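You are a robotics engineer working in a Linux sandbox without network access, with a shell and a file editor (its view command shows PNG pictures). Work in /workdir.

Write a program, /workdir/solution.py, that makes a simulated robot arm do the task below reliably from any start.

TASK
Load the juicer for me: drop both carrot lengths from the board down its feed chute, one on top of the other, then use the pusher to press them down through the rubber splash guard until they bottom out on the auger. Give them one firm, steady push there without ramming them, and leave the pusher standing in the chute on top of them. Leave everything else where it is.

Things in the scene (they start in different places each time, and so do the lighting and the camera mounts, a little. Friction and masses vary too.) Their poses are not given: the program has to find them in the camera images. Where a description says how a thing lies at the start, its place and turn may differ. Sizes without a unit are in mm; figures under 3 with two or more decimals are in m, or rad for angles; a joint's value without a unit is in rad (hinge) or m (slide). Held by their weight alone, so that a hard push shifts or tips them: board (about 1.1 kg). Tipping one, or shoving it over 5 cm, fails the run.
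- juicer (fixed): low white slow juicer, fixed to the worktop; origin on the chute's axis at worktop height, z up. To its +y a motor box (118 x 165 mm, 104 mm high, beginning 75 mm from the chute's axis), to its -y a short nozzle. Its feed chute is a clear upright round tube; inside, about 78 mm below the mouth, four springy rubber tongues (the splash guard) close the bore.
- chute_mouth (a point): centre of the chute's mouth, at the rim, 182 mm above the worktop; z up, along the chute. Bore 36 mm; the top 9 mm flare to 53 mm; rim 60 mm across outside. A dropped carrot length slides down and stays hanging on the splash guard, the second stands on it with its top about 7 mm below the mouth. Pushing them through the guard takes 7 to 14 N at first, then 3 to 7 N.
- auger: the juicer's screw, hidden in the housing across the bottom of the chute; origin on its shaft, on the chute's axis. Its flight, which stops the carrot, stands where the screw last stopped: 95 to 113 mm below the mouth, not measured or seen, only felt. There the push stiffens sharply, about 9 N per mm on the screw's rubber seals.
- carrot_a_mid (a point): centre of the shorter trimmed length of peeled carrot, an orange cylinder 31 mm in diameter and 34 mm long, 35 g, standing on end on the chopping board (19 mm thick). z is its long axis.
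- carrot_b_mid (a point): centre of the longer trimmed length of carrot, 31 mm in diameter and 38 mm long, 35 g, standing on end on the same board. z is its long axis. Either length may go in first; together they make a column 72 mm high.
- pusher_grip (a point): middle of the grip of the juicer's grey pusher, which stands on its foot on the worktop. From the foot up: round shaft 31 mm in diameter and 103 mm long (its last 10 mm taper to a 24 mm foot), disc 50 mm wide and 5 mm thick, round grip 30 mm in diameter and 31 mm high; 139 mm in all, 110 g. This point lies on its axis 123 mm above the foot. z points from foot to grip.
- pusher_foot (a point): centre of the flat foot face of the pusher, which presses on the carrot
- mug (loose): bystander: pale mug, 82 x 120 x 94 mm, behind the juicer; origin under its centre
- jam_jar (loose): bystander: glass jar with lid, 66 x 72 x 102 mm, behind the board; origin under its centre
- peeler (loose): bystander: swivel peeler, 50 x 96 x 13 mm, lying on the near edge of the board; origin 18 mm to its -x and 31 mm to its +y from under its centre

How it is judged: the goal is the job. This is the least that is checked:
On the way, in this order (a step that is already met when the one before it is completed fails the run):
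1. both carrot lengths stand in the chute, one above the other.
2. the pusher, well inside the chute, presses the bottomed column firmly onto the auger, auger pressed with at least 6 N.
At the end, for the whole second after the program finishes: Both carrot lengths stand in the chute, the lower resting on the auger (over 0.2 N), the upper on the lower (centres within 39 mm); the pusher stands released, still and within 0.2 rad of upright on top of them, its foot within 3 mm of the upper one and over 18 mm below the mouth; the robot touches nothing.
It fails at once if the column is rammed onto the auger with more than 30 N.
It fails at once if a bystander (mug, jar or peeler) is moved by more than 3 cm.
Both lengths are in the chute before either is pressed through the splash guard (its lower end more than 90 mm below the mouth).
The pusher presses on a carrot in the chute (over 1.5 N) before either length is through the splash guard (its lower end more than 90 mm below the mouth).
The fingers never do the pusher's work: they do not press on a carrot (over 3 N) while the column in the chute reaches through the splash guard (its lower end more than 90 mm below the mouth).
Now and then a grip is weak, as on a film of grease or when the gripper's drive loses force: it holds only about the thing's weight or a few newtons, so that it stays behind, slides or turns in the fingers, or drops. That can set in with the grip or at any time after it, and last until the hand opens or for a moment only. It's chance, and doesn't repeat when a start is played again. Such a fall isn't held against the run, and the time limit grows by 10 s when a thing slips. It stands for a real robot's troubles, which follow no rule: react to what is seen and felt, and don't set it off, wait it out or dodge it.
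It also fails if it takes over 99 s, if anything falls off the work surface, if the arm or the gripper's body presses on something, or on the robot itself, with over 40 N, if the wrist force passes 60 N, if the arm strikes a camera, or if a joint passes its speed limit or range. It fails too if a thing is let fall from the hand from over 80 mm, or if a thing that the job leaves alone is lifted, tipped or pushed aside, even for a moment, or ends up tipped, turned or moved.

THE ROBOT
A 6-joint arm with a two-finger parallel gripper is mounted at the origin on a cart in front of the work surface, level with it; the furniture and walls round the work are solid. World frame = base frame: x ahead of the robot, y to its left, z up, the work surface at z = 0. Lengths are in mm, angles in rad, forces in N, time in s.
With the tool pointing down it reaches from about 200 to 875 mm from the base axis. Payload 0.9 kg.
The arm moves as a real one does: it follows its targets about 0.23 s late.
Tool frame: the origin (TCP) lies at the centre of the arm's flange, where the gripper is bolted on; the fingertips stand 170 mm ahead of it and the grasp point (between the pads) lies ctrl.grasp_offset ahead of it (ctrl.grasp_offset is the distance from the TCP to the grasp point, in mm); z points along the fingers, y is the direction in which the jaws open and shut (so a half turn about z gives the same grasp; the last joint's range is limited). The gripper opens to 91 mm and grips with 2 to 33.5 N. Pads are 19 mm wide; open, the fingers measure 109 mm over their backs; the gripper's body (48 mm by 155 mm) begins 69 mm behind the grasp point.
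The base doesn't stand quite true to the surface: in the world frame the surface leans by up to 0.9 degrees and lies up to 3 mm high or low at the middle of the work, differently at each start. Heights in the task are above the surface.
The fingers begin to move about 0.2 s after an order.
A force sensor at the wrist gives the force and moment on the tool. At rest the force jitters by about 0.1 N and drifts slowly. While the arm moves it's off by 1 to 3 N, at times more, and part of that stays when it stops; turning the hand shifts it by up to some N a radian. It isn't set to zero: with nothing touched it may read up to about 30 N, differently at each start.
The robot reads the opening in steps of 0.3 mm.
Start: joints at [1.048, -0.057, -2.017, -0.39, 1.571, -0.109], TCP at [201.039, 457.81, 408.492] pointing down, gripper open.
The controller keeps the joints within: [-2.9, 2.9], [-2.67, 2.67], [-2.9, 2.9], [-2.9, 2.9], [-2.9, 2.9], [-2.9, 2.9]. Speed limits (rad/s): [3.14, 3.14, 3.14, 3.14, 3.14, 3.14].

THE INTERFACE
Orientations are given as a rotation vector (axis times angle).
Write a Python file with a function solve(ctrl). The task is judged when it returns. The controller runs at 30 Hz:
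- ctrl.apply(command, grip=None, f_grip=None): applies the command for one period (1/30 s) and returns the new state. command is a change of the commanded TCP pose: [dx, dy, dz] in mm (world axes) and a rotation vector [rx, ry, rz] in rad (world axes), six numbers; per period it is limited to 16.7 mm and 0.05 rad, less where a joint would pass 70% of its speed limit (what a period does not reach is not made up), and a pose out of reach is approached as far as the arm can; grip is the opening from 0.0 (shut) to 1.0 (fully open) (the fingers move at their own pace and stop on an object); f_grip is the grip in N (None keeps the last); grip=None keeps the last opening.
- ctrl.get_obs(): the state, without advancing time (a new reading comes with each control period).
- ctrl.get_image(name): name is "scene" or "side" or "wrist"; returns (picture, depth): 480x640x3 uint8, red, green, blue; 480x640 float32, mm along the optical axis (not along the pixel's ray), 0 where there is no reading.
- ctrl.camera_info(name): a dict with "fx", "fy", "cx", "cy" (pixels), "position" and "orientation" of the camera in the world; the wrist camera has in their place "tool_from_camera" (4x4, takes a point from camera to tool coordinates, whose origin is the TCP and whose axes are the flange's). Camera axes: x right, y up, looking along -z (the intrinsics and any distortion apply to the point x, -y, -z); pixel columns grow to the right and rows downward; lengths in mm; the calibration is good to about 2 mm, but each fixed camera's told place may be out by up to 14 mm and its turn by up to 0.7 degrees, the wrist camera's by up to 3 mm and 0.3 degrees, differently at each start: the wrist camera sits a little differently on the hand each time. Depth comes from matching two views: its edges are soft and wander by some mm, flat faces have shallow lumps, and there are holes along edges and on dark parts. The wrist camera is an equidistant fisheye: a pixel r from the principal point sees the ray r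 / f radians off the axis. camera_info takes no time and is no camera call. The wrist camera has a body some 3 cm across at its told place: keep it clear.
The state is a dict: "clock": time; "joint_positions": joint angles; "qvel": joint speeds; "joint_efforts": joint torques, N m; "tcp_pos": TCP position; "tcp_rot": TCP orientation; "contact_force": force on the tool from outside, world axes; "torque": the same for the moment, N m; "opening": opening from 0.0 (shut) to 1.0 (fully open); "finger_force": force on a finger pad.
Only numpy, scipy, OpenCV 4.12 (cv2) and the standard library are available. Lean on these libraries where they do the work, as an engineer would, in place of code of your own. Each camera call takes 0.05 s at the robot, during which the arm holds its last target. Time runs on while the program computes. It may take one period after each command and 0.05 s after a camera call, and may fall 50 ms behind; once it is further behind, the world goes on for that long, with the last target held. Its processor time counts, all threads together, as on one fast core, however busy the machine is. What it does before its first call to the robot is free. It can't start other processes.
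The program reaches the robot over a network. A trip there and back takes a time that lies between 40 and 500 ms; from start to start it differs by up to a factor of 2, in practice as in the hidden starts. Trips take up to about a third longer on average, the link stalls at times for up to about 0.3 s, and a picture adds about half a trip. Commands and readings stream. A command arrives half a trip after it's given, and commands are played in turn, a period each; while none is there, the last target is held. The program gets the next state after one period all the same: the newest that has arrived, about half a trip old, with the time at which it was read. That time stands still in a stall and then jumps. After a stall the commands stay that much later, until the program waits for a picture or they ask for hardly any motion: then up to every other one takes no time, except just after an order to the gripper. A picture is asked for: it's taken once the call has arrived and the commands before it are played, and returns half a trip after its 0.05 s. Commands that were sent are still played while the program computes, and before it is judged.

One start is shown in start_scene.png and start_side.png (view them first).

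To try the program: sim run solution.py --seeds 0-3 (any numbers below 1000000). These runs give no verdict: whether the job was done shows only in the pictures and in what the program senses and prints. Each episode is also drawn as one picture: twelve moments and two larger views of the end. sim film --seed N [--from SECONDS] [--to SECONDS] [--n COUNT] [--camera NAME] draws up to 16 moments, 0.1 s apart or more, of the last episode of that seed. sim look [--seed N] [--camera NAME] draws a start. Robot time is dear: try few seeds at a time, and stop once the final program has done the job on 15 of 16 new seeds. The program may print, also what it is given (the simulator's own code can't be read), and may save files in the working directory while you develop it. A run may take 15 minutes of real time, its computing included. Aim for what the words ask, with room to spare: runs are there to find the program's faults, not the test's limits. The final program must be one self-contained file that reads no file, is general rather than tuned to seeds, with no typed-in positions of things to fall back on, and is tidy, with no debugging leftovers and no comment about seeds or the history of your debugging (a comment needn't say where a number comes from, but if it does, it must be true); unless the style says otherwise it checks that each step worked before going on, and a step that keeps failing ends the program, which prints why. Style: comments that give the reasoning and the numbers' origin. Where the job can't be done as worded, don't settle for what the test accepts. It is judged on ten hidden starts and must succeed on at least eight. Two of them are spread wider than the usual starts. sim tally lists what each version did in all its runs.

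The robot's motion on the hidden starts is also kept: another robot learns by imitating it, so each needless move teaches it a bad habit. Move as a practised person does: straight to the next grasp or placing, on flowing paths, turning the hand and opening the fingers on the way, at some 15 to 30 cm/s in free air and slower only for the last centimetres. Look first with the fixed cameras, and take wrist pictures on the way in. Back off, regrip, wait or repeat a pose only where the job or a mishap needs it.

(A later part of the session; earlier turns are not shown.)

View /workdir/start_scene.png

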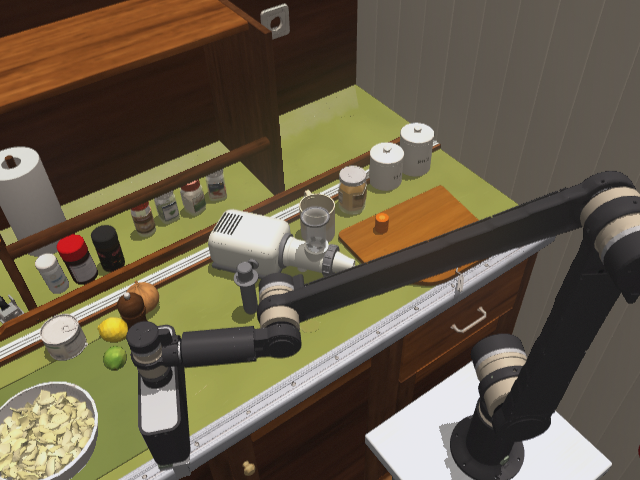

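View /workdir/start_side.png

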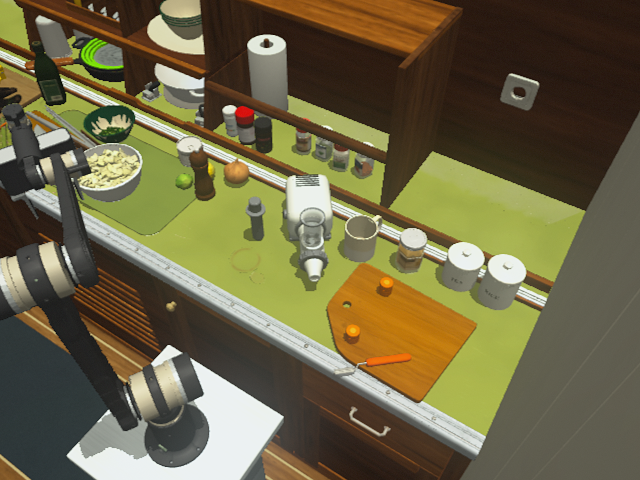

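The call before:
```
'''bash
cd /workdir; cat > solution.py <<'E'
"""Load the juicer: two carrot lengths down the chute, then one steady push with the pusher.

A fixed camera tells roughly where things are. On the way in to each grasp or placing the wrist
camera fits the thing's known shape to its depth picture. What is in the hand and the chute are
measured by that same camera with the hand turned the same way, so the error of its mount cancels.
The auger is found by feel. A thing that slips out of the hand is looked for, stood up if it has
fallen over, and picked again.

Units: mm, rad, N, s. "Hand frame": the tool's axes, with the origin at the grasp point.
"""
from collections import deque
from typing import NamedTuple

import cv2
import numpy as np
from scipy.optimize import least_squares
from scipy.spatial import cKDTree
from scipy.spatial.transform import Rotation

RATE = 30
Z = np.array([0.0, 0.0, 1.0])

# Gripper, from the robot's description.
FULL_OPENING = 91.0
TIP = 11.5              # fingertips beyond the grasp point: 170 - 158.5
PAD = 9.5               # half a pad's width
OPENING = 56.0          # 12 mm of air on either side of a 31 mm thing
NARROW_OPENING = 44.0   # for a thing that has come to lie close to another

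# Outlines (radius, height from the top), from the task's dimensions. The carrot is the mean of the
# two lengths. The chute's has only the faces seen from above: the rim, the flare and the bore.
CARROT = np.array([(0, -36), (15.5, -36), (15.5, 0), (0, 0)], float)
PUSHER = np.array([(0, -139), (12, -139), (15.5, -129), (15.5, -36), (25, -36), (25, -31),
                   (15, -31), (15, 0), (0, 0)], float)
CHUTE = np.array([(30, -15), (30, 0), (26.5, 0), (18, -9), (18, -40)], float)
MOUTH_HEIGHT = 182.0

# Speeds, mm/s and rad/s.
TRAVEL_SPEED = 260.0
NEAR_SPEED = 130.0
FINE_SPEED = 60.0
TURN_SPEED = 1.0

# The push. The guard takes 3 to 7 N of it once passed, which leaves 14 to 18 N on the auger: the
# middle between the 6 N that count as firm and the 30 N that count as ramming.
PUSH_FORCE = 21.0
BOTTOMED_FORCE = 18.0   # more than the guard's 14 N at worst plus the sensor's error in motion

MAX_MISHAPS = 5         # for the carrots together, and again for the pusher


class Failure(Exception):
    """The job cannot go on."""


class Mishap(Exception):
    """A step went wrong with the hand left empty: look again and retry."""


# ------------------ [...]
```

```text
[ 459.7 -265.7   16.5] [array([ 464.6, -171.5,   52. ]), array([ 526.3, -314.6,   52. ])] [423.8 107.8 182. ] [354.  262.5 120. ] 0.09
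[ 511.3 -236.3   16. ] [array([ 466.1, -151.4,   52. ]), array([ 528.5, -291.9,   52. ])] [428.8 120.8 182. ] [ 680. -408.  120.] 0.06
[ 484.2 -257.2   15.8] [array([ 473.3, -341.3,   52. ]), array([ 462.5, -235.1,   52. ])] [429.2 107.4 182. ] [372.5 283.  120. ] 0.04
[ 526.9 -237.4   14.4] [array([ 451.5, -333.3,   52. ]), array([ 444.4, -229.6,   52. ])] [409.8 115.3 182. ] [ 663.3 -396.9  120. ] 0.04
[ 470.6 -266.3   14.3] [array([ 506.5, -195.7,   52. ]), array([ 424.7, -212.3,   52. ])] [421.4   4.1 182. ] [372.9 278.8 120. ] 0.06
None [] [411.4  23.1 182. ] [ 661.6 -403.1  120. ] 0.04
[ 466.3 -322.3   14.7] [array([ 534. , -354.5,   52. ]), array([ 450.8, -196.5,   52. ])] [489.9 -14.4 182. ] [503.9 161.8 120. ] 0.07
[ 501.1 -318.4   12.8] [array([ 519.5, -354.8,   52. ]), array([ 445.6, -197.4,   52. ])] [469.5 -10.1 182. ] [495.3 161.  120. ] 0.04
[ 481.8 -269.1   14.5] [array([ 458.3, -237.7,   52. ]), array([ 548.1, -233.1,   52. ])] [523.5 -11.3 182. ] [487.3 218.4 120. ] 0.06
[ 512.8 -248.6   16.4] [array([ 465.7, -223. ,   52. ]), array([ 556.6, -217.4,   52. ])] [521.4   5.3 182. ] [489.  232.5 120. ] 0.04
[ 451.1 -254.8   14.2] [array([ 479.6, -230.1,   52. ]), array([ 534.7, -210.3,   52. ])] [506.6   1.8 182. ] [400.3 206.8 120. ] 0.05
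[ 494.9 -239.7   15.6] [array([ 484.8, -215.9,   52. ]), array([ 538.9, -194.3,   52. ])] [507.4  10.8 182. ] [ 665.5 -409.1  120. ] 0.04
[ 456.5 -265.8   15.5] [array([ 438.4, -167.4,   52. ]), array([ 499.3, -336.1,   52. ])] [501.6  34.5 182. ] [398.5 239.5 120. ] 0.05
[ 532.2 -252.8   15.9] [array([ 512.3, -326.3,   52. ])] [510.5  37.5 182. ] [419.3 240.7 120. ] 0.04
[ 468.1 -266.2   14.3] [array([ 544.4, -200.3,   52. ]), array([ 552.2, -378.8,   52. ])] [483.8  45.2 182. ] [408.9 241.7 120. ] 0.04
[ 517.7 -256.1   15. ] [array([ 539.9, -373. ,   52. ]), array([ 531. , -193.8,   52. ])] [473.6  50.5 182. ] [ 650.8 -406.2  120. ] 0.06
[ 464.8 -323.4   15.1] [array([ 534.7, -354.6,   52. ]), array([ 451.5, -196.5,   52. ])] [486.7 -12.5 182. ] [499.1 154.1 120. ] 0.09
[  -2.6   15.  8438.9]
1 0.012  car [ 460.9 -194.8   52.8] -> (([ 457.8, -195.4,   52.8]), ([-0.5,  0.3, 57. ]))
     push (([515.7, 158.7, 146.7]), ([-2.1, -0.8, 57. ]))
     chute [496.4 -17.  187.9] 0 0.15
2 0.013  car [568.6 373.6 130.6] -> (([568.5, 384.7, 140.6]), ([-4.3, -7.4, 56.4]))
     push (([515.6, 158.7, 145.6]), ([-1.3, -0.8, 57. ]))
     chute [497.1 -17.  186.6] 0 0.17
3 0.013  car [ 461.7 -198.9   53.1] -> (([ 460.4, -200.8,   53.6]), ([-0.9, -0.2, 57. ])) car [ 539.6 -353.1   54.5] -> (([ 539.2, -355.1,   55.1]), ([-0.3,  3.7, 56.9]))
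     push (([515.6, 158.1, 147.6]), ([-0.3,  2. , 57. ]))
     chute [497.5 -18.1 188.7] 0 0.10
4 0.013  car [ 463.1 -203.8   52.4] -> (([ 461.3, -204. ,   52.7]), ([-0.3, -1. , 57. ])) car [ 540.5 -358.8   53.6] -> (([ 540.6, -362.2,   53.9]), ([ 2.1, -2.3, 56.9]))
     chute None None 0.06
5 0.012  car [ 464.3 -204.2   51.8] -> (([ 461.7, -204. ,   52.2]), ([ 0.1, -0.7, 57. ])) car [ 540.8 -358.4   53.1] -> (([ 541. , -362.1,   53.6]), ([-0.1, -0.2, 57. ]))
     chute None None 0.06
6 0.013  car [ 464.3 -205.7   52.2] -> (([ 461.4, -206.3,   52.4]), ([ 0. , -0.5, 57. ])) car [ 540.7 -358.4   53.4] -> (([ 541. , -361.9,   53.8]), ([-0. ,  0.2, 57. ]))
     chute None None 0.06
7 0.012  car [ 461.8 -200.8   53.5] -> (([ 460. , -202.9,   54. ]), ([ 1.4, -0.9, 57. ])) car [ 539.9 -353.8   54.2] -> (([ 525.2, -374.4,   40.9]), ([-36.8, -43.5,   0.2]))
     push (([516.6, 157.6, 148. ]), ([-0.3,  2.1, 57. ]))
     chute [497.3 -18.1 189.1] 0 0.17
8 0.013  car [ 461.  -201.4   52.4] -> (([ 459.1, -204.4,   52.8]), ([-0.9, -1.9, 57. ])) car [ 539.4 -352.9   53.5] -> (([ 538.3, -357.7,   54.3]), ([-2.7,  2.4, 56.9]))
     push (([516.9, 156.3, 147.3]), ([-0.5,  0.7, 57. ]))
     chute [497.  -18.5 188.2] 0 0.10
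9 0.013  car [ 461.8 -200.5   52.4] -> (([ 460. , -204.6,   52.7]), ([ 1.2, -5.1, 56.8])) car [ 540.  -354.3   53.4] -> (([ 540.2, -359.2,   53.8]), ([ 0.4, -4.4, 56.8]))
     push (([517.1, 157. , 147.4]), ([-0. ,  0.9, 57. ]))
     chute [497.5 -19.  188.3] 0 0.13
10 0.019  car [ 461.2 -201.3   52.7] -> (([ 459. , -204.3,   53.1]), ([-0.8, -2.7, 56.9])) car [ 540.3 -354.6   53.5] -> (([ 540.1, -360.6,   53.8]), ([-2.2, -5.8, 56.7]))
     push (([517. , 157. , 147.5]), ([-0.3,  1.3, 57. ]))
     chute [497.7 -18.9 188.4] 0 0.13
11 0.014  car [ 461.2 -200.8   54.2] -> (([ 460. , -203.5,   54.5]), ([ 1.1, -1.8, 57. ])) car [ 539.9 -353.7   54.6] -> (([ 538.6, -357.8,   55.2]), ([-0.9, -1.1, 57. ]))
     push (([516.4, 158.5, 148.4]), ([-1. ,  3.2, 56.9]))
     chute [497.3 -18.4 189.6] 0 0.26
12 0.013 
     push (([516. , 157.6, 144.8]), ([-0.9, -0.6, 57. ]))
     chute [499.4 -14.9 185. ] 0 0.06
13 0.013 
     push (([516. , 155.1, 145.4]), ([-1.1, -1.2, 57. ]))
     chute [499.8 -13.8 185.9] 0 0.06
14 0.013  car [ 460.9 -198.7   54.2] -> (([ 458.2, -201.6,   54.7]), ([-1.5, -3.9, 56.8])) car [ 540.1 -352.8   54.9] -> (([ 545.5, -342.8,   41. ]), ([22.6, 52.3,  0.7]))
     push None
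     chute [497.8 -17.4 190.2] 0 0.19
15 0.013  car [ 461.5 -199.2   53.1] -> (([ 457.6, -201.3,   53.3]), ([-2.7, -0.7, 56.9])) car [ 539.8 -353.6   54.5] -> (([ 541.2, -359.5,   54. ]), ([  3.9, -11.6,  55.7])) car [571.  379.   96.1] -> (([575.2, 375.5,  85.8]), ([ 29.3, -47.5,  11.4]))
     push None
     chute [498.  -18.4 189.3] 0 0.29
16 0.012  car [ 461.8 -201.1   53.5] -> (([ 459.2, -204.3,   53.6]), ([-2.9, -5.2, 56.7])) car [ 539.5 -354.2   54.8] -> (([ 538.5, -357.9,   55.5]), ([-1. , -2.5, 56.9]))
     chute [497.  -18.4 189. ] 0 0.22
17 0.012  car [ 461.7 -201.3   53.5] -> (([ 459.7, -203.3,   53.9]), ([-1.2, -2.8, 56.9])) car [ 540.9 -352.3   54.3] -> (([ 538.7, -356.3,   54.9]), ([-0.5,  1. , 57. ]))
     chute [496.6 -18.5 188.7] 0 0.14
18 0.012  car [ 460.9 -199.2   54.8] -> (([ 456.9, -201.8,   55.1]), ([-3.7, -0.3, 56.9])) car [ 539.  -353.6   55.9] -> (([ 540.8, -359.4,   55.6]), ([ 1.4, -9.2, 56.2])) car [572.2 378.8  99.6] -> (([561. , 391.7, 105.4]), ([-22. ,   5.7,  52.3]))
     chute [494.3 -19.6 189.6] 0 0.23
[ 459.1 -265.9   16.4] [array([ 525.9, -314.5,   52. ]), array([ 460.8, -173.5,   52. ])] [424.8 107.6 182. ] [352.4 258.7 120. ] 0.04
[ -15.     3.5 8473.1]
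1 0.013  car [549.1 398.  121.3] -> (([557. , 410.5, 119.4]), ([-21.9,  47. ,  23.7]))
     push (([354.6, 275.3, 141.5]), ([-0.8,  0.2, 57. ]))
     chute [422.9 115.  184.4] 0 0.19
2 0.012 
     push (([354.8, 275.4, 140.9]), ([-0.3,  0.6, 57. ]))
     chute [423.2 115.4 183.5] 0 0.06
3 0.012  car [ 463.2 -157.9   53.6] -> (([ 462.9, -162.1,   53.9]), ([ 4.3, -4.4, 56.7])) car [ 525.3 -292.9   44.7] -> (([ 527.1, -304.8,   44.2]), ([ 2.8, -8.9, 56.2])) car [ 664.5 -197.4   78.7] -> None
     push (([354.8, 275.8, 142.5]), ([-1.5,  0.1, 57. ]))
     chute [423.9 116.6 184.5] 0 0.28
4 0.013  car [ 466.7 -162.3   55.2] -> (([ 464.7, -161.8,   55.5]), ([ 0.9, -0.4, 57. ])) car [ 527.4 -302.4   48.9] -> (([ 527.7, -304.8,   49.1]), ([ 2.6, -1.4, 56.9])) car [ 384.5 -284.    29.8] -> None
     chute None None 0.25
5 0.012  car [ 467.4 -162.6   55.1] -> (([ 465.1, -162.6,   55.4]), ([ 1.7, -0.3, 57. ])) car [ 527.7 -302.4   48.8] -> (([ 527.6, -305.6,   49.2]), ([ 1.3, -0.4, 57. ]))
     chute None None 0.06
6 0.012  car [ 467.4 -163.5   55.4] -> (([ 465.2, -161.9,   55.6]), ([ 1.3,  0.4, 57. ])) car [ 527.8 -302.    48.9] -> (([ 527.7, -305.3,   49.4]), ([ 0.9, -0.3, 57. ]))
     chute None None 0.06
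7 0.013  car [426.1 114.7 268.1] -> (([423.4, 115.8, 268.4]), ([ 1.5, -0.6, 57. ])) car [ 524.5 -298.3   47.9] -> (([ 520.1, -301.9,   48. ]), ([-10.3,   0.5,  56.1]))
     push (([354.4, 276.6, 141.8]), ([-1.2,  1.5, 57. ]))
     chute [423.5 116.2 184.2] 0 0.18
8 0.013  car [426.6 115.1 238.8] -> (([423.9, 116.4, 239.1]), ([ 1.3, -0.6, 57. ]))
     push (([355.3, 276.3, 141.9]), ([-0.,  1., 57.]))
     chute [423.6 115.5 184. ] None 0.09
9 0.012  car [426.  115.2 204.6] -> (([423.7, 116.5, 204.9]), ([ 0.9, -0.4, 57. ]))
     push (([355.3, 276.1, 142.3]), ([-0. ,  0.3, 57. ]))
     chute [423.7 115.8 184.5] None 0.10
10 0.013  car [421.4 115.8 144.6] -> (([424.6, 114.2, 143.2]), ([ 1.6, -3.9, 56.8])) car [571.9 383.7  76.2] -> (([572.4, 397.4,  81.3]), ([ 5.1,  6.5, 56.4])) car [652.9 358.2  56.4] -> None
     push (([355.1, 275.6, 142.4]), ([ 0.2,  0.2, 57. ]))
     chute [423.7 115.8 184.6] 1 0.35
11 0.012  car [421.9 114.8 144.5] -> (([424.7, 114.1, 143.6]), ([ 3. , -3.7, 56.8])) car [ 524.9 -298.4   48.3] -> (([ 522.7, -302. ,   49.2]), ([-1.3,  4.2, 56.8]))
     push (([353.6, 276.3, 142.9]), ([-1.9, -0.3, 57. ]))
     chute [423.6 115.8 185.1] 1 0.19
12 0.013 
     push (([355.2, 275.4, 141.1]), ([-0. ,  0.1, 57. ]))
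     chute None None 0.04
13 0.013 
     push (([355.2, 274.4, 141.3]), ([-0.2, -0.4, 57. ]))
     chute None None 0.04
14 0.012  car [425.6 116.5 151.8] -> (([425.1, 114.6, 143.3]), ([-0.4, -5. , 56.8])) car [ 525.  -299.    46.6] -> (([ 513.9, -323.3,   34.6]), ([-28.7, -49.1,   3.6]))
     chute [422.1 117.3 184. ] 1 0.21
15 0.013  car [ 523.6 -300.6   47.7] -> (([ 524.4, -304.2,   48.3]), ([-0. ,  0.5, 57. ]))
     chute [422.7 116.5 184. ] 1 0.11
16 0.012  car [ 524.6 -299.2   47.8] -> (([ 524.2, -306.2,   48.5]), ([-3.4, -2.2, 56.9]))
     chute [423.1 116.1 184.1] 1 0.12
17 0.012  car [ 524.3 -297.5   47.7] -> (([ 522.7, -301.6,   48.5]), ([ 1.3,  3.6, 56.9]))
     chute [422.6 116.  184.2] 0 0.12
18 0.013  car [ 523.2 -299.6   48.5] -> (([ 523.2, -302.9,   49.4]), ([ 1.5,  1.7, 57. ]))
     chute [421.8 116.  183.9] 0 0.12
```

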